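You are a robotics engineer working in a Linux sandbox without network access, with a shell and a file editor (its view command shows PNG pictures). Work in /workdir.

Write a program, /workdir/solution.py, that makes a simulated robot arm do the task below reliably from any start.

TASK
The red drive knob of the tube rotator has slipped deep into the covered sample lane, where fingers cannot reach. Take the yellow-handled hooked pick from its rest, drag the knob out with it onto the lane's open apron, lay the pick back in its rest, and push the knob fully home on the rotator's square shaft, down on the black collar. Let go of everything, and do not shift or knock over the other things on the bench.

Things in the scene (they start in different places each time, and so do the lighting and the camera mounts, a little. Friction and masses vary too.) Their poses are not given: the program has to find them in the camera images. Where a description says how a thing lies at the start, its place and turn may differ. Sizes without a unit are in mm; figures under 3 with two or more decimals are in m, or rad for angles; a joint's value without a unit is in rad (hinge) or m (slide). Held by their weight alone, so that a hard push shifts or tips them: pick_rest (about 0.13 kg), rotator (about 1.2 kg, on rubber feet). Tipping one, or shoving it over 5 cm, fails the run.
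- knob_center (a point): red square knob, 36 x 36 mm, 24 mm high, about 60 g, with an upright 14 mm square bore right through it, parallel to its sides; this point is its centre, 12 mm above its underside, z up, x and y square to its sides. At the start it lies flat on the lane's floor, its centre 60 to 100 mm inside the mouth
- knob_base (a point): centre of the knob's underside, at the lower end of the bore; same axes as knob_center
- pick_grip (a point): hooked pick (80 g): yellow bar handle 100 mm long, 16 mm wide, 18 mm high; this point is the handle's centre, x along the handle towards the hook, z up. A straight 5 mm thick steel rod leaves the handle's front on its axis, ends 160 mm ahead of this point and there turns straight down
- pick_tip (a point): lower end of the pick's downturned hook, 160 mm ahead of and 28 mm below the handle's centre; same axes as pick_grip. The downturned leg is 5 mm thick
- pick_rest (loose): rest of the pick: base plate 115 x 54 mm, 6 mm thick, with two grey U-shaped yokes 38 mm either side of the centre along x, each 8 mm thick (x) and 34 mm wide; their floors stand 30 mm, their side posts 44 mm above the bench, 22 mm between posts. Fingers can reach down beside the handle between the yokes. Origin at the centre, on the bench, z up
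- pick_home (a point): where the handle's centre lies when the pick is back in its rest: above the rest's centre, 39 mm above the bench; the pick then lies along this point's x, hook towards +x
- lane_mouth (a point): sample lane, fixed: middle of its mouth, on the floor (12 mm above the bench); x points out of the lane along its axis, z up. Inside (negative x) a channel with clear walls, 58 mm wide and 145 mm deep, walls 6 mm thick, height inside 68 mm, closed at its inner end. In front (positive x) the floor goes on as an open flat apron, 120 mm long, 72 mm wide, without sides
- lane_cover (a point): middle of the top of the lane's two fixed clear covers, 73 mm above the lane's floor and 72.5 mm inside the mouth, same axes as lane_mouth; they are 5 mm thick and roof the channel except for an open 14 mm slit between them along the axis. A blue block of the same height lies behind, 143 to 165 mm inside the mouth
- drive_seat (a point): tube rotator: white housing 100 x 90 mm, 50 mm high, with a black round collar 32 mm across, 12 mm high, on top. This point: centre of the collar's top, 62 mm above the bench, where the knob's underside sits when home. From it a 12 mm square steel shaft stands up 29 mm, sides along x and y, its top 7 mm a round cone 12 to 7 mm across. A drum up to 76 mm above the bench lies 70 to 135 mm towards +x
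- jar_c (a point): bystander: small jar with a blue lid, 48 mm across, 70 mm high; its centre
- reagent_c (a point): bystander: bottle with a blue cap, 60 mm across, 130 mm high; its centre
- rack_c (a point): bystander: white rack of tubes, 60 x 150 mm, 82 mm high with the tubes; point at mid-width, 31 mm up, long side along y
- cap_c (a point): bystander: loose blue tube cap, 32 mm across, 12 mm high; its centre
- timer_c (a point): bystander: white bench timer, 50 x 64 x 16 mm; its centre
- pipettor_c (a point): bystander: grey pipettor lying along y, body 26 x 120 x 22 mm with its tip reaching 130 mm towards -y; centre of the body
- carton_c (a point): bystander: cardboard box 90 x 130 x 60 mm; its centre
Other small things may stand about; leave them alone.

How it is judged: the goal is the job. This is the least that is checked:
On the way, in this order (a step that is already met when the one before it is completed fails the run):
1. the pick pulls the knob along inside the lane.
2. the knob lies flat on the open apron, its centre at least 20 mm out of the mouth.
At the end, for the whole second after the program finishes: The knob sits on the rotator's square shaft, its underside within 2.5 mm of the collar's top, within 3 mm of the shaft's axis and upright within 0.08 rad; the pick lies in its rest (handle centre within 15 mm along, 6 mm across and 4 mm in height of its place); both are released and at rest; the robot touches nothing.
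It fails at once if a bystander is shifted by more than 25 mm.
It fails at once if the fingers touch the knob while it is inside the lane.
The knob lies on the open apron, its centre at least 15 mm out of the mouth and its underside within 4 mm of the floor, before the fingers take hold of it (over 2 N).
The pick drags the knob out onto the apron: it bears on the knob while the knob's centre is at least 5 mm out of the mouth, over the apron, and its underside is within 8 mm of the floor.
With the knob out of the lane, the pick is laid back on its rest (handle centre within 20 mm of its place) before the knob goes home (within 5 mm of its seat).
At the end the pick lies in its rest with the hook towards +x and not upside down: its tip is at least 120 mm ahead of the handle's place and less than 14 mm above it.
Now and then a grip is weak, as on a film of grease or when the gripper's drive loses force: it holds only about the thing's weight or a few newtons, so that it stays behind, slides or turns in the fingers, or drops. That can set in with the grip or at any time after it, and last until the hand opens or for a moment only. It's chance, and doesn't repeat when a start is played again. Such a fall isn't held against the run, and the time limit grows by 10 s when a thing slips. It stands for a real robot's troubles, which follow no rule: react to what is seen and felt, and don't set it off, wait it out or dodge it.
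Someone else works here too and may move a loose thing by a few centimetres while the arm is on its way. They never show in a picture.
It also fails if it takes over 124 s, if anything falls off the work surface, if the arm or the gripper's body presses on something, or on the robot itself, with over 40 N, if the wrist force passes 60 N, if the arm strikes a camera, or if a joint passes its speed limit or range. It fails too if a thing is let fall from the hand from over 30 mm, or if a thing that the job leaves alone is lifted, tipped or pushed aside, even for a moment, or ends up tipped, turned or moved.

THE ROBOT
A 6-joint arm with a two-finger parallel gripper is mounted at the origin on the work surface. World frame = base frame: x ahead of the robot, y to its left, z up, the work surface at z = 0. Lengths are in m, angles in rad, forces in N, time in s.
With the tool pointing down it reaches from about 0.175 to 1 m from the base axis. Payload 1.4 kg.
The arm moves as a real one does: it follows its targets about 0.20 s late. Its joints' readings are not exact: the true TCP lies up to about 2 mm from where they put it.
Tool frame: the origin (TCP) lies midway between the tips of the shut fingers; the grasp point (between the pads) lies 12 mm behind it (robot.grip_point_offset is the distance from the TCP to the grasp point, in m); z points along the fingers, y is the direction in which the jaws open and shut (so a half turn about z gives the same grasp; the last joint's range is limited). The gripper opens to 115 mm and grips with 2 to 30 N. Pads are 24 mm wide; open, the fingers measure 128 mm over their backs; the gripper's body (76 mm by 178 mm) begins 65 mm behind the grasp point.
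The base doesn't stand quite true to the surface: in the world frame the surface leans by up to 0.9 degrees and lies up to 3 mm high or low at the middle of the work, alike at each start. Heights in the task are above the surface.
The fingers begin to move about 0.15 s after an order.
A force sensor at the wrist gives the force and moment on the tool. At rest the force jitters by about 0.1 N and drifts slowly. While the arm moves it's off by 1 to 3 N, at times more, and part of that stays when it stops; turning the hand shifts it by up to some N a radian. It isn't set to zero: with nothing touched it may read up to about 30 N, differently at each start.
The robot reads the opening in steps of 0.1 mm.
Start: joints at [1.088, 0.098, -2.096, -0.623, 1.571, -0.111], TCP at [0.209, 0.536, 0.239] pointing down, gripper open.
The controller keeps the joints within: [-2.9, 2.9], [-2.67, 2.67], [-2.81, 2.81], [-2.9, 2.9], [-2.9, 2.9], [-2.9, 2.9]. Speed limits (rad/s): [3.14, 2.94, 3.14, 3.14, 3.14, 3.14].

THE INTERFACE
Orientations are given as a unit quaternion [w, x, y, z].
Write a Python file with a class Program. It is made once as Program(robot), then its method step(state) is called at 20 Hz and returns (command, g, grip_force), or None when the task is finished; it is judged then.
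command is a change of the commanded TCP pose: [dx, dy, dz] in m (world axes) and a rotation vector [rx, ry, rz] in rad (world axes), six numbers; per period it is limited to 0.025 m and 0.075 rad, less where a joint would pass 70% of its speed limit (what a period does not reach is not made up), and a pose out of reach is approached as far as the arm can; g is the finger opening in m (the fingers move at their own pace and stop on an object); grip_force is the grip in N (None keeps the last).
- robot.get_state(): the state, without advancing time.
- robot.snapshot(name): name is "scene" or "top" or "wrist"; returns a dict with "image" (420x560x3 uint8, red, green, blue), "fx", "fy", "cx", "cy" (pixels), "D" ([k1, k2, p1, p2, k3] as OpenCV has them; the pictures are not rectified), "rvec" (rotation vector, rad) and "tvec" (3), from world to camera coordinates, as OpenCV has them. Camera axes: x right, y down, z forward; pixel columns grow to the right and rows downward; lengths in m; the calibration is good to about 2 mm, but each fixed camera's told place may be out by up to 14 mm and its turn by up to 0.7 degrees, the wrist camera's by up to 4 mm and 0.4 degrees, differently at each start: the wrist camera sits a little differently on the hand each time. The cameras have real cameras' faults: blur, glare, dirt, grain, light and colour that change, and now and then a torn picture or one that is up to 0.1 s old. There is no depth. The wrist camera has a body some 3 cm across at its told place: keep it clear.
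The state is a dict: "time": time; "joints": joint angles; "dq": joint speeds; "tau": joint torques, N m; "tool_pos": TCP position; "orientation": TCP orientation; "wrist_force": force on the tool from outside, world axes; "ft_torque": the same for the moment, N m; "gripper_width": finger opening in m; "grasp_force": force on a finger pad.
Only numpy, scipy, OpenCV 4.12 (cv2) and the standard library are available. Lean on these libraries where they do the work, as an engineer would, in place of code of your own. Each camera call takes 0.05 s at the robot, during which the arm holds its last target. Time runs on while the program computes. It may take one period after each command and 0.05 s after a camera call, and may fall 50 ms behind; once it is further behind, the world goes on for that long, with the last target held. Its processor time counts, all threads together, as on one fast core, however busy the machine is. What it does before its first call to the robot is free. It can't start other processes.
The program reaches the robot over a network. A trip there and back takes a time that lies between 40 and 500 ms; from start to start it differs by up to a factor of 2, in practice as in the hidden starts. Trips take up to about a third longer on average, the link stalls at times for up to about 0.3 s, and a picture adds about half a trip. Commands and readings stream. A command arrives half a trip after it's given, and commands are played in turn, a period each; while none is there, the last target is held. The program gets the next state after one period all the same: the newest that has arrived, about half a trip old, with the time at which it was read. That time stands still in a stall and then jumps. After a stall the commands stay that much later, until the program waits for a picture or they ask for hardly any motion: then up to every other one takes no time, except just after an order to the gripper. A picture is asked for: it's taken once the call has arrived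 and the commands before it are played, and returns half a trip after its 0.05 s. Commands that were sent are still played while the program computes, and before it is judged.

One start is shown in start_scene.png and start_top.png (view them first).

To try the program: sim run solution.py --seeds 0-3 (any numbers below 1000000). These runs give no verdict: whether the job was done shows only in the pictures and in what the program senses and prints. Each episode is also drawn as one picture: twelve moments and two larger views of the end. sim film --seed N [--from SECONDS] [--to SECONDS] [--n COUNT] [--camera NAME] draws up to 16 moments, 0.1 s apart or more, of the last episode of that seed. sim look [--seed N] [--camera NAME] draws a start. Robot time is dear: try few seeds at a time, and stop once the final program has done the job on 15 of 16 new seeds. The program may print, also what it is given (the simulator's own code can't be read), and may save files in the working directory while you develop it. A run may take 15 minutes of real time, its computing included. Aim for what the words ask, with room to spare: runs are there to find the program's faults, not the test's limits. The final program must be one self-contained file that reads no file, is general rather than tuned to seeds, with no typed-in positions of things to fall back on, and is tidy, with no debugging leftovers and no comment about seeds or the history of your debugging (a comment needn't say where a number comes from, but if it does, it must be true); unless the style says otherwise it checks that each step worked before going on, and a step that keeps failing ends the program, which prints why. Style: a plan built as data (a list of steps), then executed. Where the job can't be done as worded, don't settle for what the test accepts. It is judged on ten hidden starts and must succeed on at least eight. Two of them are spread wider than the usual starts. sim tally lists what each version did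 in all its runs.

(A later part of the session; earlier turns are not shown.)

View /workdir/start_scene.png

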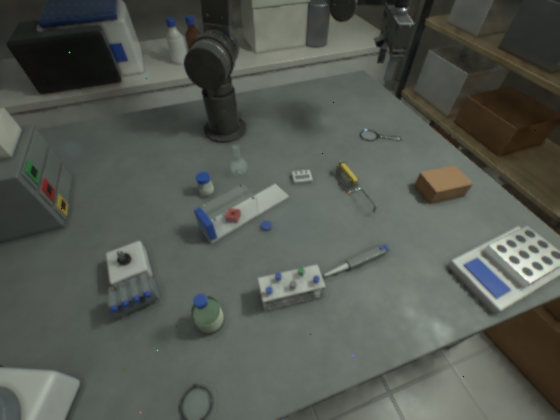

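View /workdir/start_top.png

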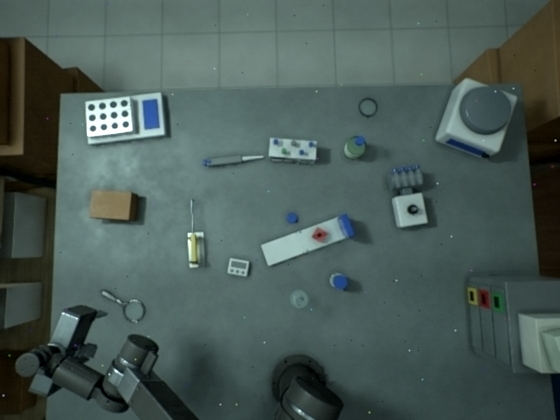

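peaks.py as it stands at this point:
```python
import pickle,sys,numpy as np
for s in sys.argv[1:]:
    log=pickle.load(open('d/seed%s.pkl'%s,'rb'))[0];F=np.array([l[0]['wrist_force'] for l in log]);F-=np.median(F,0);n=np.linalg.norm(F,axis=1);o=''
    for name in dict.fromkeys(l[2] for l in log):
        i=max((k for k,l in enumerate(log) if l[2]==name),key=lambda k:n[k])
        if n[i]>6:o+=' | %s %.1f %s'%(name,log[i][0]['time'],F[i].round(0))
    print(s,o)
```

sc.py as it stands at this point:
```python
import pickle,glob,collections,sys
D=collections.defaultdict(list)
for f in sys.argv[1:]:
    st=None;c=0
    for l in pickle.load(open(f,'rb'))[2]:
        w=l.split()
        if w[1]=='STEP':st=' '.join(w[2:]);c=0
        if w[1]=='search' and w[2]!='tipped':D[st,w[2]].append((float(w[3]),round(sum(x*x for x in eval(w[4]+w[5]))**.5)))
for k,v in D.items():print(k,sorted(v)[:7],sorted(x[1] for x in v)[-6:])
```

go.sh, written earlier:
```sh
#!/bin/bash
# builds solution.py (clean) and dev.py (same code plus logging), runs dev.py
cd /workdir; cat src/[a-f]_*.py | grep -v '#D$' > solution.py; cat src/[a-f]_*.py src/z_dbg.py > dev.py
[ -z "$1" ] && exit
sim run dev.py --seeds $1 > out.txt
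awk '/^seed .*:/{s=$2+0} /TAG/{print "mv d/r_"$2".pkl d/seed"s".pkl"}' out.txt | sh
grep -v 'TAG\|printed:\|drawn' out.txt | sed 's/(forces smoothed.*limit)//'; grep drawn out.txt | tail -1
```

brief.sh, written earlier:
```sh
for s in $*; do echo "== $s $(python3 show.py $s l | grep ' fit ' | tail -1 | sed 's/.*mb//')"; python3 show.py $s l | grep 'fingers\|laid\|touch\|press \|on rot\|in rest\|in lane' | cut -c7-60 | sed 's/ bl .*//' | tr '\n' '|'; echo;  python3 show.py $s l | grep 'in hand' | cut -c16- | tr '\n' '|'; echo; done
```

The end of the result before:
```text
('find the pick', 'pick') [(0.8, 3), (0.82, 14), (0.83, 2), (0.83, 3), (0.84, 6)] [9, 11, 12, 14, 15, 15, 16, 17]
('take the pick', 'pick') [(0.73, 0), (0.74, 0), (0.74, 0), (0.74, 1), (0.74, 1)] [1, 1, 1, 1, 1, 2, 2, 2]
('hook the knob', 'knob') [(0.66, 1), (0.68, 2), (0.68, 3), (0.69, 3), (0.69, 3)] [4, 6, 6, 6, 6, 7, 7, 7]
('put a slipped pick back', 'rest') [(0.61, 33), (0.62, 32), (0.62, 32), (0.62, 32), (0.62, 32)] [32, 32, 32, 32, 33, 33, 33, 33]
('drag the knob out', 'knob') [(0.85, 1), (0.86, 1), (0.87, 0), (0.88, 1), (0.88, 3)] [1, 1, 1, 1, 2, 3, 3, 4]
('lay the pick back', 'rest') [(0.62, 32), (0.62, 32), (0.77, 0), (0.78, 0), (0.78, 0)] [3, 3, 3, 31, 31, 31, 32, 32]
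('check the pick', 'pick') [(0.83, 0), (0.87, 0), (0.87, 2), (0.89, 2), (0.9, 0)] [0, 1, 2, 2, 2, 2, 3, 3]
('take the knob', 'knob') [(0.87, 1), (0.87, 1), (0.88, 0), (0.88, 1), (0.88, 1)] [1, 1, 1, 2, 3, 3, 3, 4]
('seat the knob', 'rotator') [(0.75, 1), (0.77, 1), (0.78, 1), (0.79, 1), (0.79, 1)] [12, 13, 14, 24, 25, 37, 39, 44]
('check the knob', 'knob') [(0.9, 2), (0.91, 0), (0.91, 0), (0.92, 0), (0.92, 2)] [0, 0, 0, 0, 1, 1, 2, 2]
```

```bash
cd /workdir; echo "[]" > faults.txt; ./go.sh 29-36; sh brief.sh $(seq 29 36); python3 peaks.py $(seq 29 36); python3 sc.py d/seed{29,30,31,32,33,34,35,36}.pkl
```

```bash
cd /workdir; wc -l solution.py; awk 'length>120{print FILENAME": "FNR}' src/[a-f]_*.py; grep -v '#D$' src/e_task.py | head -300
```

```bash
cd /workdir; grep -v '#D$' src/e_task.py | tail -n +301
```

```text
seed 29: ran (62.78 s, 1.26 s of it while the program computed)
  peaks : {'wrist_N': 11.03, 'joint_speed': 0.57}
    Done: the knob is home on the shaft and the pick lies in its rest.
seed 30: ran (65.25 s, 1.29 s of it while the program computed)
  peaks : {'wrist_N': 16.95, 'joint_speed': 0.6}
    Done: the knob is home on the shaft and the pick lies in its rest.
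seed 31: ran (68.99 s, 1.32 s of it while the program computed)
  peaks : {'wrist_N': 17.56, 'joint_speed': 0.55}; upsets: ['rotator was moved 18 mm at 49.6 s']
    Done: the knob is home on the shaft and the pick lies in its rest.
seed 32: ran (76.08 s, 1.62 s of it while the program computed)
  peaks : {'wrist_N': 13.67, 'joint_speed': 0.52}
    Done: the knob is home on the shaft and the pick lies in its rest.
seed 33: ran (79.13 s, 1.17 s of it while the program computed)
  peaks : {'wrist_N': 18.75, 'joint_speed': 0.47}; upsets: ['rotator was moved 18 mm at 56.6 s']
    14.7 s, take the pick: the grip on the pick is weak
    Done: the knob is home on the shaft and the pick lies in its rest.
seed 34: ran (65.7 s, 1.33 s of it while the program computed)
  peaks : {'wrist_N': 17.2, 'joint_speed': 0.55}
    Done: the knob is home on the shaft and the pick lies in its rest.
seed 35: ran (67.34 s, 1.28 s of it while the program computed)
  peaks : {'wrist_N': 10.13, 'joint_speed': 0.49}; upsets: ['rotator was moved 22 mm at 49.9 s']
    Done: the knob is home on the shaft and the pick lies in its rest.
seed 36: ran (89.87 s, 1.32 s of it while the program computed)
  peaks : {'wrist_N': 16.79, 'joint_speed': 0.64}
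    17.2 s, take the pick: the grip on the pick is weak
    23.8 s, take the pick: the grip on the pick is weak
    30.3 s, take the pick: the grip on the pick is weak
    Done: the knob is home on the shaft and the pick lies in its rest.
8 run
seed 36 drawn, picture: /workdir/pics/film_57_36.png
== 29  [-1.5, -0.7, 1.2, 0.4, 0.1, 0.4, 2.0, 2.3, -12.2]
   fit fingers 10/10 0.08 | knob in lane -96.1 -3.05| laid at [-0.0, 0.0, 0.8]| pick in rest [-0.3, 1.0] 0.15| knob in lane 67.04 1.08 0.01| seat touch none 17.0| seat touch [-0.8, 0.4, 5.7, 1.7, 2.6, -0.2] 0.05| knob on rotator [-0.0, -1.3, -0.0]|
[-2.5, -3.3] [-2.7, -4.2]|[-2.5, -3.3] [-3.0, -4.7]|[-2.5, -3.3] [-2.9, -4.6]|[-2.5, -3.3] [-2.8, -4.0]|[0.6] [0.2]|[0.6] [-0.5]|[0.6] [-0.3]|
== 30  [-1.4, 0.7, -1.4, -1.3, 0.2, 0.2, 1.5, 1.4, -7.7]
   fit fingers 10/10 0.07 | knob in lane -68.11 2.0| laid at [-0.1, -0.1, 2.7]| pick in rest [-0.6, 0.3] 0.38| knob in lane 66.87 -0.59 -0.03| seat touch none 17.0| seat touch [-0.5, 1.5, 5.2, 2.0, 3.0, 0.1] -1.15| knob on rotator [0.3, -0.1, 0.0]|
[-3.1, -4.8] [-3.1, -6.4]|[-3.1, -4.8] [-2.9, -5.4]|[-3.1, -4.8] [-2.9, -5.3]|[-3.1, -4.8] [-3.0, -6.1]|[1.4] [1.4]|[1.4] [-0.2]|[1.4] [-0.8]|
== 31  [-3.6, 3.2, 0.8, -1.8, -3.2, -1.0, 1.7, 2.2, -4.4]
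   fit fingers 10/10 0.05 | knob in lane -73.28 -3.53| laid at [0.5, 0.3, 0.7]| pick in rest [0.2, 0.2] -0.29| knob in lane 67.51 -3.2 0.02| seat touch [-0.2, 1.4, 0.2, 2.4, 0.3, -0.0] 18.92| seat touch none 17.0| seat touch [-1.0, 1.1, 4.8, 1.1, 1.7, -0.0] -2.16| knob on rotator [0.6, -1.0, 0.0]|
[-2.3, -4.5] [-2.4, -5.1]|[-2.3, -4.5] [-2.2, -6.3]|[-2.3, -4.5] [-2.2, -6.2]|[-2.3, -4.5] [-2.4, -5.3]|[1.0] [0.9]|[1.0] [0.0]|[1.0] [0.0]|
== 32  [-0.8, 2.0, 2.1, -1.2, 1.3, -0.0, 0.8, 3.1, -15.2]
   fit fingers 10/10 0.07 | knob in lane -73.73 2.68| laid at [-0.0, -0.0, -3.0]| pick in rest [-4.5, -0.5] -0.62| knob in lane 65.73 0.4 -0.02| seat touch [-0.3, -1.0, 0.6, -1.7, 0.3, -0.0] 21.91| seat touch none 17.0| seat touch none -5.0| STEP press the knob home| press [-1.4, 1.2, 5.7, 0.2, 0.3, -0.0] 1.15| knob on rotator [-0.4, -0.9, 0.0]|
[-2.0, -7.2] [-2.1, -7.7]|[-2.0, -7.2] [-2.0, -7.9]|[-2.0, -7.2] [-1.8, -7.6]|[-2.0, -7.2] [-2.0, -6.2]|[-0.7] [-0.7]|[-0.7] [-1.2]|[-0.7] [-1.0]|
== 33  [-1.3, 4.9, 0.9, -3.1, -0.0, -0.4, 1.6, 2.2, -5.3]
   fit fingers 10/10 0.07 | pick in rest [0.3, -0.2] -0.3| knob in lane -77.3 -1.41| laid at [0.5, 0.3, -1.1]| pick in rest [1.5, 1.3] -0.49| knob in lane 65.02 -0.77 0.04| seat touch none 17.0| seat touch [-1.3, 0.7, 7.0, 2.8, 1.9, 0.2] 4.4| STEP press the knob home| press [-1.4, 1.4, 5.6, 0.2, 0.2, 0.0] -0.34| knob on rotator [0.6, -0.8, -0.0]|
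[-0.2, -2.7] [-0.4, -4.2]|[-0.2, -2.7] [-0.5, -5.0]|[-0.2, -2.7] [-0.5, -5.0]|[-0.2, -2.7] [-0.6, -5.2]|[0.6] [0.5]|[0.6] [-0.6]|[0.6] [-0.3]|
== 34  [0.3, -0.6, -0.2, -0.4, -1.7, -0.4, 2.1, -0.1, -12.8]
   fit fingers 10/10 0.08 | knob in lane -81.07 2.18| laid at [0.2, 0.2, 0.8]| pick in rest [-0.1, 0.6] 0.38| knob in lane 66.8 -0.08 0.03| seat touch none 17.0| seat touch [-3.5, 5.6, 7.0, 10.6, 7.4, 0.1] -2.4| knob on rotator [-0.4, -0.2, -0.0]|
[-2.5, -3.8] [-2.7, -4.4]|[-2.5, -3.8] [-2.6, -2.9]|[-2.5, -3.8] [-2.6, -2.9]|[-2.5, -3.8] [-2.7, -4.0]|[-0.2] [-0.1]|[-0.2] [-0.2]|[-0.2] [-0.0]|
== 35  [-1.9, -0.0, -3.3, -0.6, 0.7, 0.9, 2.5, 0.6, -8.0]
   fit fingers 10/10 0.12 | knob in lane -96.82 -3.32| laid at [0.2, 0.4, 0.0]| pick in rest [-0.5, 2.0] 0.14| knob in lane 65.9 -0.71 0.02| seat touch none 17.0| seat touch [-0.8, 0.4, 4.8, 1.4, 2.1, 0.1] -2.27| knob on rotator [1.1, -0.8, -0.0]|
[-1.9, -4.2] [-2.1, -5.8]|[-1.9, -4.2] [-2.1, -6.2]|[-1.9, -4.2] [-2.2, -6.3]|[-1.9, -4.2] [-2.2, -5.8]|[1.8] [1.1]|[1.8] [0.5]|[1.8] [0.6]|
== 36  [-2.6, 2.3, -1.3, -2.3, -1.0, -0.1, 1.6, 1.4, -6.0]
   fit fingers 10/10 0.1 | pick in rest [-0.1, 0.3] -0.45| pick in rest [-0.3, 0.3] -0.52| pick in rest [0.1, 0.3] -0.67| knob in lane -73.22 0.33| laid at [0.3, 0.2, 0.2]| pick in rest [0.7, 1.3] -0.1| knob in lane 64.75 -0.44 0.03| seat touch none 17.0| seat touch [-1.0, 0.7, 5.2, 1.7, 2.6, 0.0] -0.3| knob on rotator [-0.4, -0.9, -0.0]|
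[-1.9, -3.0] [-2.1, -4.4]|[-1.9, -3.0] [-2.7, -3.0]|[-1.9, -3.0] [-2.6, -3.0]|[-1.9, -3.0] [-2.4, -4.2]|[1.0] [1.2]|[1.0] [0.2]|[1.0] [0.3]|
29  | take the pick 14.3 [ 0. -0.  6.] | lay the pick back 36.0 [-1. -1. 12.] | take the knob 44.2 [-2.  0.  8.] | seat the knob 58.7 [-3.  1. 10.]
30  | take the pick 15.4 [-2. -0.  6.] | lay the pick back 36.8 [-4. -1. 14.] | take the knob 45.5 [-2. -0.  7.] | seat the knob 61.1 [-6.  5. 16.]
31  | lay the pick back 36.3 [-2. -1. 13.] | take the knob 46.3 [-2.  0.  7.] | seat the knob 64.8 [-6.  7. 15.]
32  | take the pick 15.5 [-2. -1.  6.] | take the knob 47.6 [-3. -0.  7.] | press the knob home 72.9 [-3.  3. 14.] | check the knob 73.0 [-2.  2. 12.]
33  | take the pick 21.4 [-2. -0.  6.] | lay the pick back 43.7 [-2. -1. 10.] | take the knob 52.1 [-2. -1.  6.] | seat the knob 67.7 [-2. -0.  9.] | press the knob home 75.9 [-8.  6. 17.]
34  | take the pick 13.2 [-1. -1.  6.] | lay the pick back 37.6 [-3. -1. 13.] | take the knob 46.2 [-2. -1.  6.] | seat the knob 61.6 [-7.  9. 14.]
35  | lay the pick back 37.1 [-2. -1. 11.] | take the knob 46.0 [-1. -0.  7.] | seat the knob 63.1 [-1.  1. 10.]
36  | take the pick 23.0 [-1. -0.  7.] | lay the pick back 61.3 [-3. -1. 17.] | take the knob 70.1 [-2.  0.  6.] | seat the knob 85.6 [-6.  4. 14.]
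('measure the lane', 'lane') [(0.74, 20), (0.79, 16), (0.8, 12), (0.82, 2), (0.84, 12), (0.86, 3), (0.86, 6)] [6, 12, 12, 12, 16, 20]
('measure the lane', 'knob') [(0.85, 17), (0.9, 3), (0.9, 8), (0.9, 8), (0.9, 12), (0.91, 2), (0.91, 6)] [6, 8, 8, 12, 17, 17]
('find the pick', 'pick') [(0.9, 2), (0.9, 2), (0.9, 3), (0.9, 8), (0.9, 17), (0.91, 13), (0.92, 2)] [6, 8, 8, 13, 14, 17]
('take the pick', 'pick') [(0.78, 0), (0.78, 0), (0.78, 0), (0.78, 0), (0.78, 2), (0.78, 2), (0.78, 2)] [0, 2, 2, 2, 2, 2]
('hook the knob', 'knob') [(0.79, 3), (0.82, 4), (0.85, 4), (0.87, 2), (0.87, 2), (0.88, 2), (0.88, 3)] [2, 3, 3, 3, 4, 4]
('drag the knob out', 'knob') [(0.85, 0), (0.9, 0), (0.9, 2), (0.9, 2), (0.9, 2), (0.9, 3), (0.91, 0)] [0, 2, 2, 2, 2, 3]
('lay the pick back', 'rest') [(0.77, 0), (0.81, 2), (0.81, 3), (0.84, 0), (0.86, 2), (0.86, 2), (0.86, 2)] [2, 2, 3, 3, 3, 4]
('check the pick', 'pick') [(0.89, 2), (0.89, 3), (0.9, 2), (0.91, 2), (0.91, 2), (0.91, 3), (0.92, 2)] [2, 2, 2, 2, 3, 3]
('find the knob', 'knob') [(0.91, 2), (0.91, 2), (0.91, 2), (0.92, 2), (0.92, 2), (0.93, 0), (0.93, 2)] [2, 2, 2, 2, 2, 3]
('take the knob', 'knob') [(0.88, 2), (0.88, 2), (0.88, 2), (0.9, 2), (0.9, 3), (0.91, 2), (0.91, 2)] [2, 2, 2, 2, 3, 3]
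('seat the knob', 'rotator') [(0.79, 0), (0.81, 0), (0.82, 2), (0.83, 2), (0.83, 3), (0.83, 3), (0.83, 3)] [8, 10, 19, 19, 21, 21]
('check the knob', 'knob') [(0.91, 0), (0.92, 0), (0.93, 0), (0.93, 2), (0.94, 0), (0.94, 0), (0.94, 0)] [0, 0, 0, 0, 0, 2]
('check the knob', 'rotator') [(0.9, 0), (0.91, 0), (0.91, 0), (0.91, 0), (0.92, 0), (0.92, 0), (0.92, 0)] [0, 0, 0, 0, 0, 0]
```

```text
1253 solution.py


# ---------------------------------------------------------------- seeing, moving and holding

FAST, CARRY, SLOW = 0.45, 0.33, 0.12
TRAVEL_HEIGHT = 0.15
FLOOR_HEIGHT, HOME_HEIGHT, SEAT_HEIGHT, KNOB_HEIGHT = 12 * MM, 39 * MM, 62 * MM, 24 * MM
SLIP_ALLOWED = {"pick": (4 * MM, 5.5 * MM), "knob": 4 * MM}

# top: the box whose top is searched for; turn: how far its yaw may be out; solids: what the hand must keep clear of
Thing = namedtuple("Thing", "layer top outline turn solids")
THINGS = {
    "lane": Thing("white", FLOOR_BOX, lane_outline, 0.12, [FLOOR_BOX, (-165, 0, -36, 36, 0, 73)]),
    "knob": Thing("red", KNOB_BOX, knob_outline, np.pi / 4, [KNOB_BOX]),
    "tipped knob": Thing("red", TIPPED_KNOB_BOX, tipped_knob_outline, np.pi / 2, [TIPPED_KNOB_BOX]),
    "pick": Thing("yellow", (-41,) + HANDLE_BOX[1:], pick_outline, 0.35, PICK_BOXES),
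    "rest": Thing("plate", PLATE_BOX, rest_outline, 0.35,
                  [PLATE_BOX, (34, 42, -17, 17, 0, 44), (-42, -34, -17, 17, 0, 44)]),
    "rotator": Thing("white", HOUSING_BOX, rotator_outline, 0.35,
                     [HOUSING_BOX, (-6, 6, -6, 6, -12, 29), (50, 135, -50, 50, -62, 14)]),
}


class Failed(Exception):
    """A step did not work; resume names the step to go on from, if not the one the plan gives."""

    def __init__(self, why, resume=None):
        super().__init__(why)
        self.resume = resume


class Hold:
    """What is in the fingers; grasp is the hand's pose in that thing's frame."""

    def __init__(self, name, grasp):
        self.name, self.grasp = name, grasp
        self.first_seen = None
        self.slipped = False
        self.weak_periods = 0


class Worker:
    """The skills that the steps are made of. Poses here are in the bench's frame."""

    def __init__(self, robot, state):
        self.robot, self.arm, self.scene = robot, Arm(state, self.watch_grip), Scene()
        shot = robot.snapshot("wrist")
        self.mount = inv(self.arm.tool) @ Picture(shot).camera
        self.finger_slopes, self.calibrated = [], False
        self.calibrate(WristPicture(shot, self.mount, self.arm.width))
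        self.hold = None
        self.last_held = None
        self.doubted = {}

    @property
    def hand(self):
        return inv(self.scene.bench()) @ self.arm.target

    def relative(self, name, frame):
        return inv(self.scene.pose(frame)) @ self.scene.pose(name)

    def move(self, goal, speed=SLOW):
        yield from self.arm.move(self.scene.bench() @ goal, speed)

    def creep(self, legs, force, moment=np.inf):
        return (yield from self.arm.creep([(self.scene.bench() @ goal, speed) for goal, speed in legs], force, moment))

    def travel(self, goal):
        """Go to goal; if it is far, over the top of everything on the bench."""
        speed = CARRY if self.hold else FAST
        if distance_across(goal, self.hand) > 0.13 or abs(wrap(yaw_of(goal) - yaw_of(self.hand))) > 0.9:
            height = max(TRAVEL_HEIGHT, goal[2, 3] if self.hold else 0)
        else:
            height = goal[2, 3]
        if self.hand[2, 3] < height - 0.025:
            yield from self.move(at_height(self.hand, height), speed)
        if goal[2, 3] < height - 0.025:
            yield from self.move(at_height(goal, height), speed)
        yield from self.move(goal, speed)

    def over(self, T, height=TRAVEL_HEIGHT):
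        """The upright hand pose that puts the camera straight over T, turned as T is if the wrist allows."""
        excess = self.arm.wrist_turn(T) - np.clip(self.arm.wrist_turn(T), -2.4, 2.4)
        return flat(*T[:2, 3], height, yaw_of(T) - excess) @ DOWN @ flat(*-self.mount[:2, 3], 0)

    def clearance(self, hand, opening):
        """About the least distance of the fingers and the gripper's body from the lane, the rest and the rotator."""
        fingers = [(x, side * (opening / 2 / MM + y), z)
                   for x in (-12, 0, 12) for side in (-1, 1) for y in (0, 7) for z in (0, -25, -50)]
        body = [(x, y, -77) for x in (-38, 0, 38) for y in np.linspace(-89, 89, 9)]
        gaps = []
        for name in ("lane", "rest", "rotator"):
            points = apply(inv(self.scene.pose(name)) @ hand, np.array(fingers + body) * MM)
            for box in THINGS[name].solids:
                low, high = np.reshape(box, (3, 2)).T * MM
                gaps.append(np.maximum(low - points, points - high).max(1).min())
        return min(gaps)

    def free_grasp(self, T, grasps, opening):
        """The first of the grasps of a thing at T that the wrist can turn to and the hand has room for."""
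        for grasp in grasps:
            if abs(self.arm.wrist_turn(T @ grasp)) < 2.6 and self.clearance(T @ grasp, opening) > 1.5 * MM:
                return grasp
        raise Failed("there is no room for the hand where it has fallen")

    def look(self):
        yield from self.arm.wait(0.4)
        shot = self.robot.snapshot("wrist")
        self.arm.state = self.robot.get_state()
        solids = THINGS[self.hold.name].solids if self.hold else []
        load = [apply(inv(self.hold.grasp), box_corners(box)) for box in solids]
        picture = WristPicture(shot, self.mount, self.arm.width, load)
        self.arm.target = picture.tool  # commands are changes: count them from where the arm has come to rest
        self.scene.new_picture()
        if not self.calibrated and picture.width > OPEN - 0.5 * MM:
            self.calibrate(picture)
        return picture

    def calibrate(self, picture):
        """Fit the camera's mount to the open fingers: their edges are those that stay put in three pictures."""
        self.finger_slopes.append(np.diff(picture.layers["pads"], axis=1, prepend=np.float32(0)))
        if len(self.finger_slopes) >= 3:
            picture.layers["pads"] = np.cumsum(np.median(self.finger_slopes[-3:], 0), 1)
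            self.calibrated = self.scene.fit(picture, "fingers", finger_outline(picture.width), (13, 4, 3), share=0.8)

    def search(self, picture, name, reach=0.05):
        """The thing's pose to a few mm, if it shows within reach of where it is believed to be."""
        thing, known = THINGS[name], self.scene.pose(name)
        found, score = picture.find_top(self.scene.camera(picture), thing.layer, known, thing.top, reach, thing.turn)
        return found if score > 0.55 else None

    def locate(self, picture, name, reach=0.05):
        """Measure a loose thing afresh; the belief stays as it was if that fails."""
        known, found = self.scene.pose(name), self.search(picture, name, reach)
        if found is not None:
            self.scene.place(name, found)
            if self.scene.fit(picture, name, THINGS[name].outline):
                return True
            self.scene.place(name, known)
        return False

    def measure(self, name, view, reach=0.05):
        """Locate a thing from the hand pose view(its pose), following it if it has moved. Returns the picture."""
        aside = False
        for _ in range(4):
            known = self.scene.pose(name)
            # After a miss, step aside: the hand or its load may have hidden the thing.
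            yield from self.travel(raised(view(known) @ flat(0, -0.045, 0), 0.02) if aside else view(known))
            picture = yield from self.look()
            found = self.locate(picture, name, reach + 0.025 * aside)
            change = inv(known) @ self.scene.pose(name)
            if found and not aside and np.linalg.norm(change[:2, 3]) < 0.018 and abs(yaw_of(change)) < 0.4:
                return picture
            if aside and not found:
                break
            aside = not found
        return None

    def require(self, test, why, resume=None, picture=None):
        """Fail unless test holds for a picture; one picture may be torn, so a second one is given a chance."""
        for _ in range(2):
            picture = picture or (yield from self.look())
            if test(picture):
                return picture
            picture = None
        raise Failed(why, resume)

    def check_unmoved(self, name, resume=None, picture=None):
        """A last, slanting look at a thing. An alarm that a new measurement has since disproved is not raised again."""
        known = self.scene.pose(name)

        def in_place(picture):
            found = self.search(picture, name)
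            return found is not None and distance_across(found, known) < 7 * MM

        if name not in self.doubted or distance_across(self.doubted.pop(name), known) > 3 * MM:
            self.doubted[name] = known
            yield from self.require(in_place, f"the {name} seems to have been moved", resume, picture)
            del self.doubted[name]

    def hunt(self, name, patches, symmetry):
        """Find a thing that has fallen, and its height from two views. Returns its top's pose and both pictures."""
        yield from self.move(at_height(self.hand, max(self.hand[2, 3], TRAVEL_HEIGHT)), CARRY)
        self.arm.opening = OPEN
        yield from self.travel(self.over(self.last_held @ flat(0.06, 0, 0), 0.28))
        picture = yield from self.look()
        rough, score = BenchMap(picture).find(patches, 0.03, symmetry, self.last_held[:2, 3], 0.3)
        for camera in ("top", "scene"):
            if score < 0.15:
                rough, score = BenchMap(Picture(self.robot.snapshot(camera))).find(patches, 0.03, symmetry)
        if score < 0.15:
            raise Failed(f"the {name} is nowhere to be seen")
        pictures, eyes, rays = [], [], []
        yaw = yaw_of(rough) + wrap(self.arm.wrist_turn(rough), 2 * np.pi / symmetry) - self.arm.wrist_turn(rough)
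        for side in (0.09, 0):
            yield from self.travel(self.over(flat(*rough[:3, 3], yaw) @ flat(0.015, side, 0), 0.17))
            pictures.append((yield from self.look()))
            rough, _ = BenchMap(pictures[-1]).find(patches, 0.03, symmetry, rough[:2, 3], 0.1)
            eyes.append(pictures[-1].camera[:3, 3])
            rays.append(rough[:3, 3] - eyes[-1])
        lengths = np.linalg.lstsq(np.c_[rays[0], -rays[1]], eyes[1] - eyes[0], rcond=None)[0]
        top = apply(inv(self.scene.bench()), eyes[1] + lengths[1] * rays[1])
        return flat(*top, yaw_of(rough)), pictures

    def fit_fallen(self, name, top, pictures, lean=0.002, share=0.7):
        """Fit a fallen thing, whose top is about at the given pose, with its height free and its pitch free by lean."""
        lowest, highest = np.array(THINGS[name].top[4:]) * MM
        self.scene.place(name, at_height(top, max(top[2, 3] - highest, -lowest)))
        found = self.search(pictures[-1], name, 0.025)
        if found is None:
            return False
        self.scene.place(name, found, (0.01, 0.01, 0.015, 0.1, lean, 0.002))
        for picture in reversed(pictures):
            self.scene.new_picture()
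            if not self.scene.fit(picture, name, THINGS[name].outline, (10, 6, 4, 3), share):
                return False
        return self.scene.pose(name)[2, 3] + lowest > -6 * MM

    def watch_grip(self):
        hold = self.hold
        if hold is None:
            return
        self.last_held = inv(self.scene.bench()) @ self.arm.tool @ inv(hold.grasp)
        if self.arm.width < 3 * MM:
            self.hold = None
            raise Failed(f"the {hold.name} has slid out of the fingers")
        weak = self.arm.grip_force == FIRM_GRIP and self.arm.state["grasp_force"] < FIRM_GRIP / 2
        hold.weak_periods = hold.weak_periods + 1 if weak else 0
        if hold.weak_periods >= 4 and not hold.slipped:
            hold.slipped = True
            raise Failed(f"the grip on the {hold.name} is weak")

    def seen_in_hand(self, picture):
        """Shifts of the held thing's edges from where the grasp puts them."""
        camera = self.hold.grasp @ self.scene.camera(picture, "fingers")
        if self.hold.name == "knob":
            rear = edge((-18, -10, 24), (-18, 10, 24), (0, 0, 24))
            return np.array([picture.edge_shift(camera, "red", rear, (1, 0, 0), 0.012)])
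        ahead = picture.edge_shift(camera, "yellow", edge((50, -5, 9), (50, 5, 9), (0, 0, 9)), (1, 0, 0), 0.025)
        side = edge((28, 8, 9), (43, 8, 9), (35, 8, 0))
        return np.array([ahead, picture.edge_shift(camera, "yellow", side, UP, 0.03)])

    def slip(self, picture):
        """How far the held thing has moved in the fingers since it was gripped, as a share of what is allowed."""
        return np.abs((self.seen_in_hand(picture) - self.hold.first_seen) / SLIP_ALLOWED[self.hold.name]).max()

    def check_hold(self, picture=None):
        hold = self.hold
        try:
            return (yield from self.require(lambda p: self.slip(p) < 1,
                                            f"the {hold.name} has shifted in the fingers", picture=picture))
        except Failed:
            hold.slipped = True
            raise

    def grip(self, name, grasp, widths, opening, feeling=False):
        """Come down on a measured thing, take hold of it at one of the widths (mm) and lift it a little."""
        goal = self.scene.pose(name) @ grasp
        self.arm.opening, self.arm.grip_force = opening + 0.022, FIRM_GRIP
        if feeling:
            yield from self.move(at_height(goal, self.hand[2, 3]), CARRY)
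        yield from self.move(raised(goal, 0.04), CARRY)
        yield from self.check_unmoved(name)
        self.arm.opening = opening
        if feeling:
            touch = yield from self.creep([(raised(goal, 0.02), 0.015), (goal, 0.008)], force=3)
            if touch is not None and self.hand[2, 3] > goal[2, 3] + 5 * MM:
                raise Failed(f"something is in the way of the hand at the {name}")
        else:
            yield from self.move(goal)
            yield from self.arm.wait(0.15)
        yield from self.arm.set_fingers(0)
        self.hold = Hold(name, grasp)
        try:
            picture = yield from self.require(lambda p: feeling or np.isfinite(self.seen_in_hand(p)).all(),
                                              f"the {name} does not show between the fingers")
            if np.abs(self.arm.width / MM - np.array(widths)).min() > 1.2:
                raise Failed(f"the {name} is askew or on its side: it is {self.arm.width / MM:.1f} mm wide in the grip")
            if self.arm.state["grasp_force"] < FIRM_GRIP / 2:
                raise Failed(f"the grip on the {name} is weak")
        except Failed:
            yield from self.release(opening)
            raise
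        self.hold.first_seen = self.seen_in_hand(picture)
        yield from self.move(raised(self.hand, 0.022))

    def release(self, opening):
        self.hold = None
        yield from self.arm.set_fingers(opening)
        yield from self.move(raised(self.hand, 0.045), CARRY)
        self.arm.opening = OPEN


# ---------------------------------------------------------------- the steps

TIP = pose((160 * MM, 0, -28 * MM))
PIVOT = pose((10 * MM, 0, 0))  # where the pads hold the handle: towards the hook, yet clear of the front yoke
# The hand leans back on the pick, so that the wrist camera sees what is under the hook.
PICK_GRASP = PIVOT @ pose(rotvec=(0, np.radians(-24), 0)) @ DOWN @ pose((0, 0, 17 * MM))
KNOB_GRASP = pose((0, 0, 7 * MM)) @ DOWN
```

```text
ON_APRON = 68 * MM  # how far out of the mouth the knob is put, so that the hand clears the covers
WITHIN_GRASP = 35 * MM
HOME_WITHIN = 3 * MM  # a hard stop this near the collar's height as the camera gives it is the collar


class Job(Worker):
    """The steps of the plan, and what they have found out."""

    def __init__(self, robot, state):
        super().__init__(robot, state)
        self.rest_known = self.pick_home = False
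        self.knob_known = self.knob_out = self.knob_tipped = self.knob_on_shaft = self.knob_home = False

    def survey(self):
        maps = [BenchMap(Picture(self.robot.snapshot(camera))) for camera in ("top", "scene")]
        for name, patches, symmetry, height in (("lane", LANE_PATCHES, 1, FLOOR_HEIGHT),
                                                ("pick", HANDLE_PATCHES, 2, HOME_HEIGHT),
                                                ("rotator", ROTATOR_PATCHES, 2, SEAT_HEIGHT)):
            found, score = None, 0
            for bench in maps:
                if score < 0.22:
                    candidate = bench.find(patches, height + THINGS[name].top[5] * MM, symmetry)
                    found, score = max(candidate, (found, score), key=lambda c: c[1])
            if score < 0.1:
                raise Failed(f"the fixed cameras do not show the {name}")
            self.scene.place(name, at_height(found, height))
        yield from self.arm.wait(DT)

    def measure_lane(self):
        """Two views, a quarter turn apart, tell the lane's pose from the error of the camera's mount."""
        why = "the lane is not where it seemed to be"
        yield from self.travel(self.over(self.scene.pose("lane") @ flat(0.08, 0, 0)))
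        yield from self.require(lambda p: self.locate(p, "lane", 0.04), why)
        yield from self.travel(self.over(self.scene.pose("lane") @ flat(-0.07, 0, 0, -np.pi / 2)))
        picture = yield from self.require(lambda p: self.scene.fit(p, "lane", lane_outline, (12, 8, 4, 3), 0.7), why)
        self.scene.place("knob", self.scene.pose("lane") @ flat(-0.08, 0, 0))
        self.knob_known = self.locate(picture, "knob")

    # ---- the pick

    def point_pick(self, picture):
        """Turn the believed pick end for end if the black band shows at its front."""
        line = np.linspace((-0.065, 0, 0.009), (0.065, 0, 0.009), 131)
        yellow = picture.sample("yellow", picture.project(line, self.scene.camera(picture, "pick"))[None])
        dips = cv2.morphologyEx(yellow, cv2.MORPH_BLACKHAT, np.ones((1, 13)))[0]
        if dips[-40:].max() > dips[:40].max() + 0.03:
            self.scene.place("pick", spun(self.scene.pose("pick"), np.pi))
            return True
        return False

    def find_pick(self):
        """See whether, and exactly where, the pick lies in its rest."""
        if self.rest_known:
            self.scene.place("pick", raised(self.scene.pose("rest"), HOME_HEIGHT))
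        if self.arm.opening != OPEN:
            yield from self.move(raised(self.hand, 0.045), CARRY)
            self.arm.opening = OPEN
        picture = yield from self.measure("pick", lambda pick: self.over(pick @ flat(0.03, 0, 0), 0.136))
        if not self.rest_known:
            if picture is None:
                raise Failed("the pick is not where it seemed to be", "survey the bench")
            if self.point_pick(picture):
                raise Failed("the pick points the other way")
            self.scene.place("rest", at_height(self.scene.pose("pick"), 0))
            self.rest_known = self.pick_home = True
        elif picture is None:
            self.pick_home = False
        else:
            self.pick_home = self.between_posts() or (self.locate(picture, "rest") and self.between_posts())
            self.pick_home = self.pick_home and not self.point_pick(picture)

    def between_posts(self):
        offset = self.relative("pick", "rest")
        return abs(offset[0, 3]) < 7 * MM and abs(offset[1, 3]) < 4.5 * MM and abs(yaw_of(offset)) < 0.1

    def confirm_pick_home(self):
        yield from self.find_pick()
        if not self.pick_home:
            raise Failed("the pick does not lie in its rest", "fetch a fallen pick")

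    def fetch_pick(self):
        top, pictures = yield from self.hunt("pick", HANDLE_PATCHES, 2)
        self.scene.place("pick", raised(top, -9 * MM))
        if self.point_pick(pictures[-1]):
            top = spun(top, np.pi)
        if not self.fit_fallen("pick", top, pictures, lean=0.15, share=0.55):
            raise Failed("the fallen pick lies in a way that cannot be measured")
        pick, opening = self.scene.pose("pick"), 0.036
        grasps = [flat(x * MM, 0, -6 * MM, yaw) @ DOWN for yaw in (0, np.pi) for x in (15, 5, -5, -15)]
        yield from self.grip("pick", self.free_grasp(pick, grasps, opening), (16, 18), opening, feeling=True)
        yield from self.find_rest(0.15)
        yield from self.lower_pick()
        yield from self.confirm_pick_home()

    def take_pick(self):
        self.pick_home = False
        yield from self.grip("pick", PICK_GRASP, (16,), 0.045)
        yield from self.check_hold()

    def hook_pose(self, x, y, z, pitch=4):
        """The hand's pose with the hook's tip at (x, y, z) in the lane's frame, pitched down by degrees."""
        tip = flat(x, y, z, np.pi) @ pose(rotvec=(0, np.radians(pitch), 0))
        return self.scene.pose("lane") @ tip @ inv(TIP) @ PICK_GRASP

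    def hook_tip(self):
        return (inv(self.scene.pose("lane")) @ self.hand @ inv(PICK_GRASP) @ TIP)[:3, 3]

    def hook_knob(self):
        """Lower the rod through the slit between the covers, and the hook into the knob's bore."""
        if not self.knob_known:
            inward = yaw_of(self.scene.pose("lane")) + np.pi
            if not (yield from self.measure("knob", lambda k: self.over(flat(*k[:3, 3], inward), 0.19), 0.15)):
                raise Failed("the knob does not show in the lane")
        self.knob_known = False
        x, y = self.relative("knob", "lane")[:2, 3]
        if x > WITHIN_GRASP + 0.015:
            self.knob_out = True
            return
        yield from self.travel(self.hook_pose(x, y - 0.018, 0.1))
        picture = yield from self.check_hold()
        yield from self.check_unmoved("knob", "hook the knob", picture)
        x += (self.seen_in_hand(picture) - self.hold.first_seen)[0]
        slit = max(x, -0.1), np.clip(y, -1.5 * MM, 1.5 * MM)
        yield from self.move(self.hook_pose(*slit, 0.092))
        legs = [(self.hook_pose(*slit, 0.036), 0.05), (self.hook_pose(x, y, 0.029), 0.025),
                (self.hook_pose(x, y, 0.009), 0.025)]
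        touch = yield from self.creep(legs, force=5, moment=0.2)
        if touch is not None and self.hook_tip()[2] > 0.015:
            raise Failed("the hook met something above the knob's bore")

    def drag_knob(self):
        """Pull along the lane; the handle rises on the way, to pass over low things beyond the apron."""
        x, y, z = self.hook_tip()
        end = ON_APRON + 5 * MM
        legs = [(self.hook_pose(x + 0.01, y, z), 0.03), (self.hook_pose(end - 0.008, 0, z, 9), 0.07),
                (self.hook_pose(end, 0, z, 9), 0.03)]
        if (yield from self.creep(legs, force=7)) is not None:
            raise Failed("the pick is caught on something")
        yield from self.move(self.hook_pose(ON_APRON + 2 * MM, 0, z, 8))
        yield from self.move(self.hook_pose(ON_APRON, 0, 0.035))
        yield from self.move(self.hook_pose(ON_APRON - 0.03, -0.018, 0.115), CARRY)
        self.scene.place("knob", self.scene.pose("lane") @ flat(ON_APRON, 0, 0))

        def on_apron(picture):
            found = self.search(picture, "knob", 0.12)
            if found is not None:
                self.scene.place("knob", found)
            return found is not None and self.relative("knob", "lane")[0, 3] > WITHIN_GRASP + 0.015

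        picture = yield from self.require(on_apron, "the knob has not come out with the hook", "hook the knob")
        self.knob_out = self.knob_known = True
        yield from self.check_hold(picture)

    def find_rest(self, height):
        """Measure the empty rest, with the pick held beside it at the given height."""
        grasp = self.hold.grasp
        beside = flat(-0.03 if grasp is PICK_GRASP else -0.06, 0.04, 0)
        picture = yield from self.measure(
            "rest", lambda rest: at_height(spun(spun(rest, yaw_of(grasp)) @ beside, -yaw_of(grasp)) @ grasp, height))
        if picture is None:
            raise Failed("the rest cannot be found")
        return picture

    def lower_pick(self):
        """A light grip lets the handle settle on both yokes, and limits the force if it meets a post."""
        home = raised(self.scene.pose("rest"), HOME_HEIGHT) @ self.hold.grasp
        yield from self.move(raised(home, 0.022), CARRY)
        self.arm.grip_force = LIGHT_GRIP
        speed = 0.01 if self.hold.slipped else 0.018
        yield from self.creep([(raised(home, 0.005), speed), (raised(home, -0.003), 0.005)], force=2.5)
        if self.hand[2, 3] > home[2, 3] + 0.009 and not self.hold.slipped:
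            self.hold.slipped = True
            raise Failed("the pick met something above its place")
        yield from self.release(0.045)

    def return_pick(self):
        picture = yield from self.find_rest(0.138)
        yield from self.check_hold(picture)
        yield from self.move(self.scene.pose("rest") @ flat(-0.04, 0.04, 0.105) @ PICK_GRASP, CARRY)
        yield from self.check_unmoved("rest", "lay the pick back")
        yield from self.lower_pick()

    def put_pick_back(self):
        """Lay back a pick that may hang hook down: with its tip on the bench, an arc about the tip levels it."""
        self.hold.slipped = True
        self.arm.grip_force = FIRM_GRIP
        x, y, z = self.hook_tip()
        if -0.145 < x < 0 and 2 * MM < abs(y) < 0.029 and z < 0.068:
            yield from self.move(self.hook_pose(x, 0, z))
        yield from self.move(at_height(self.hand, max(self.hand[2, 3], TRAVEL_HEIGHT)), CARRY)
        dangling = self.hold.grasp is PICK_GRASP and not self.slip((yield from self.look())) < 2
        yield from self.find_rest(0.24 if dangling else 0.17)
        if self.hold.grasp is PICK_GRASP:
            radius = np.linalg.norm((TIP - PIVOT)[:3, 3])
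            reach = np.sqrt(radius ** 2 - HOME_HEIGHT ** 2)
            arc = [self.scene.pose("rest") @ flat(reach - radius * np.cos(a), 0, (radius + 0.005) * np.sin(a))
                   @ PICK_GRASP for a in np.radians(np.linspace(85 if dangling else 45, 24, 8))]
            yield from self.move(at_height(arc[0], self.hand[2, 3]), CARRY)
            yield from self.move(raised(arc[0], 0.01), CARRY)
            self.arm.grip_force = 1.5 * LIGHT_GRIP
            yield from self.creep([(T, 0.07) for T in arc], force=25)
        yield from self.lower_pick()

    # ---- the knob

    def face_knob(self):
        """Of the knob's four sides, take the one that leaves the hand most room for the least turning."""
        def cost(knob):
            hand = knob @ KNOB_GRASP
            turning = abs(self.arm.wrist_turn(hand) - self.arm.wrist_turn(self.hand))
            across = abs(np.sin(yaw_of(knob) - yaw_of(self.scene.pose("lane"))))
            blocked = self.clearance(hand, 0.06) < 2 * MM or abs(self.arm.wrist_turn(hand)) > 2.3
            return blocked, across + 0.2 * turning

        best = min((spun(self.scene.pose("knob"), k * np.pi / 2) for k in range(4)), key=cost)
        self.scene.place("knob", best)
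        return not cost(best)[0]

    def find_knob(self):
        picture = None
        if self.knob_known:
            self.face_knob()
            picture = yield from self.measure("knob", lambda knob: self.over(knob, knob[2, 3] + 0.115))
        if picture is None:
            self.knob_known = False
            top, pictures = yield from self.hunt("knob", KNOB_PATCHES, 4)
            if not self.fit_fallen("knob", top, pictures):
                self.knob_tipped = self.fit_fallen("tipped knob", top, pictures)
                raise Failed("the fallen knob does not lie flat", "take a tipped knob")
            if distance_across(self.scene.pose("knob"), self.scene.pose("rotator")) < 0.07:
                self.locate(pictures[-1], "rotator")
            offset = self.relative("knob", "rotator")
            self.knob_on_shaft = np.linalg.norm(offset[:2, 3]) < 5 * MM and offset[2, 3] < 0.012
        x, y, z = self.relative("knob", "lane")[:3, 3]
        if -0.145 < x < WITHIN_GRASP and abs(y) < 0.029 and z < 0.03:
            self.knob_out = self.knob_known = self.pick_home = False
            raise Failed("the knob is too far in for the fingers", "find the pick")
        if not self.face_knob() and not self.knob_on_shaft:
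            raise Failed("there is no room for the hand at the knob")

    def take_knob(self):
        x, y, z = self.relative("knob", "lane")[:3, 3]
        self.knob_known = 0 < x < 0.12 and abs(y) < 0.036 and abs(z) < 5 * MM
        yield from self.grip("knob", KNOB_GRASP, (36,), 0.06, feeling=not self.knob_known)
        yield from self.check_hold()
        self.knob_known = False

    def take_tipped_knob(self):
        """Take it with the hand leaning back by 45 degrees; put down with the hand leaning forward, it lies flat."""
        self.knob_tipped = False
        tipped, opening = self.scene.pose("tipped knob"), 0.055
        grasps = [flat(0, 0, 0.02, yaw) @ pose(rotvec=(0, -np.pi / 4, 0)) @ DOWN for yaw in (0, np.pi)]
        yield from self.grip("tipped knob", self.free_grasp(tipped, grasps, opening), (36,), opening, feeling=True)
        self.hold = Hold("knob", pose((2 * MM, 0, KNOB_HEIGHT / 2), (0, np.pi / 4, 0)) @ DOWN)

    def put_knob_down(self):
        """Set the knob flat on the apron, to take it afresh."""
        self.hold.slipped = True
        lane, grasp = self.scene.pose("lane"), self.hold.grasp
        x, y = (inv(lane) @ self.hand)[:2, 3]
        if grasp is KNOB_GRASP and WITHIN_GRASP < x < 0.1 and abs(y) < 0.02:
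            place = flat(*self.hand[:2, 3], FLOOR_HEIGHT, yaw_of(self.hand))
        else:
            place = lane @ flat(ON_APRON, 0, 0)
            if grasp is KNOB_GRASP:
                place = spun(place, wrap(self.arm.wrist_turn(place), np.pi) - self.arm.wrist_turn(place))
            yield from self.travel(at_height(place @ grasp, TRAVEL_HEIGHT))
        yield from self.move(raised(place @ grasp, 0.017), CARRY)
        self.scene.place("knob", place)
        self.knob_known = True
        self.arm.grip_force = LIGHT_GRIP
        yield from self.creep([(raised(place @ grasp, MM), 0.012)], force=2.5)
        yield from self.release(0.06)

    def feel_down(self, seat, legs, moment):
        """Go down by legs of (height, speed), giving way to pushes from the side. Returns the seat and last touch."""
        for _ in range(4):
            ahead = [(raised(seat, h), speed) for h, speed in legs if h < (self.hand - seat)[2, 3]]
            touch = yield from self.creep(ahead, 3.5, moment)
            height = (self.hand - seat)[2, 3]
            if touch is None or (height < 0.012 and np.linalg.norm(touch[:2]) < touch[2]):
                break
            push = np.array([-touch[4], touch[3], 0])  # the moment at the wrist shows this better than the force does
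            seat = pose(0.8 * MM * push / np.linalg.norm(push)) @ seat
            yield from self.move(raised(seat, height + MM))
        return seat, touch

    def seat_knob(self):
        """Feel the knob over the cone and down the shaft, until it bears on the collar."""
        turn = self.arm.wrist_turn(self.scene.pose("rotator"))
        wanted = np.clip(wrap(yaw_of(self.hand) - yaw_of(self.scene.pose("rotator")) + turn), -1.2, 1.2)
        quarter = np.round((wanted - turn) / (np.pi / 2)) * np.pi / 2
        picture = yield from self.measure("rotator", lambda r: self.over(spun(r, quarter) @ flat(0.015, 0, 0)), 0.06)
        if picture is None:
            raise Failed("the rotator cannot be found", "seat the knob")
        # From here the shaft is the nearest place to put a knob that slips; one that has slid down needs more room.
        self.hold.slipped = True
        room = 0.012 if self.slip(picture) > 1 else 0
        seat = spun(self.scene.pose("rotator"), quarter) @ KNOB_GRASP
        yield from self.move(raised(seat, 0.042 + room), CARRY)
        picture = yield from self.look()
        yield from self.check_unmoved("rotator", "seat the knob", picture)
        if self.slip(picture) < 1:
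            yield from self.move(raised(seat, 0.033))
        self.arm.grip_force = LIGHT_GRIP
        seat, touch = yield from self.feel_down(seat, [(0.017, 0.006)], moment=0.12)
        seat, touch = yield from self.feel_down(seat, [(0.017, 0.006), (0.005, 0.012), (-0.005, 0.003)], moment=0.6)
        height = (self.hand - seat)[2, 3]
        if height > 0.012:
            raise Failed("the knob does not go down the shaft")
        self.knob_on_shaft = True
        self.knob_home = touch is not None and height < HOME_WITHIN
        self.scene.place("knob", self.hand @ inv(KNOB_GRASP))
        yield from self.release(0.06)

    def press_knob(self):
        """Push on the knob's top with a fingertip either side of the shaft."""
        knob = self.scene.pose("knob")
        top = at_height(knob, SEAT_HEIGHT + KNOB_HEIGHT) @ DOWN
        self.arm.opening = 0.021
        yield from self.travel(raised(top, 0.035))
        yield from self.arm.set_fingers(0.021)
        yield from self.move(raised(top, max(knob[2, 3] - SEAT_HEIGHT, 0) + 0.007))
        touch = yield from self.creep([(raised(top, -0.005), 0.003)], force=4)
        height = (self.hand - top)[2, 3]
        yield from self.move(raised(top, 0.04))
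        self.arm.opening = OPEN
        self.knob_home = self.knob_on_shaft = touch is not None and height < HOME_WITHIN + MM
        if not self.knob_home:
            raise Failed("the knob is not down on the collar")

    def confirm_knob_home(self):
        self.scene.place("knob", at_height(self.scene.pose("knob"), SEAT_HEIGHT))
        picture = yield from self.measure("knob", lambda knob: self.over(knob @ flat(0.01, 0, 0)))
        if picture is not None:
            self.locate(picture, "rotator")
        if picture is None or distance_across(self.scene.pose("knob"), self.scene.pose("rotator")) > 3 * MM:
            self.knob_home = self.knob_on_shaft = False
            raise Failed("the knob does not show on the shaft")
```

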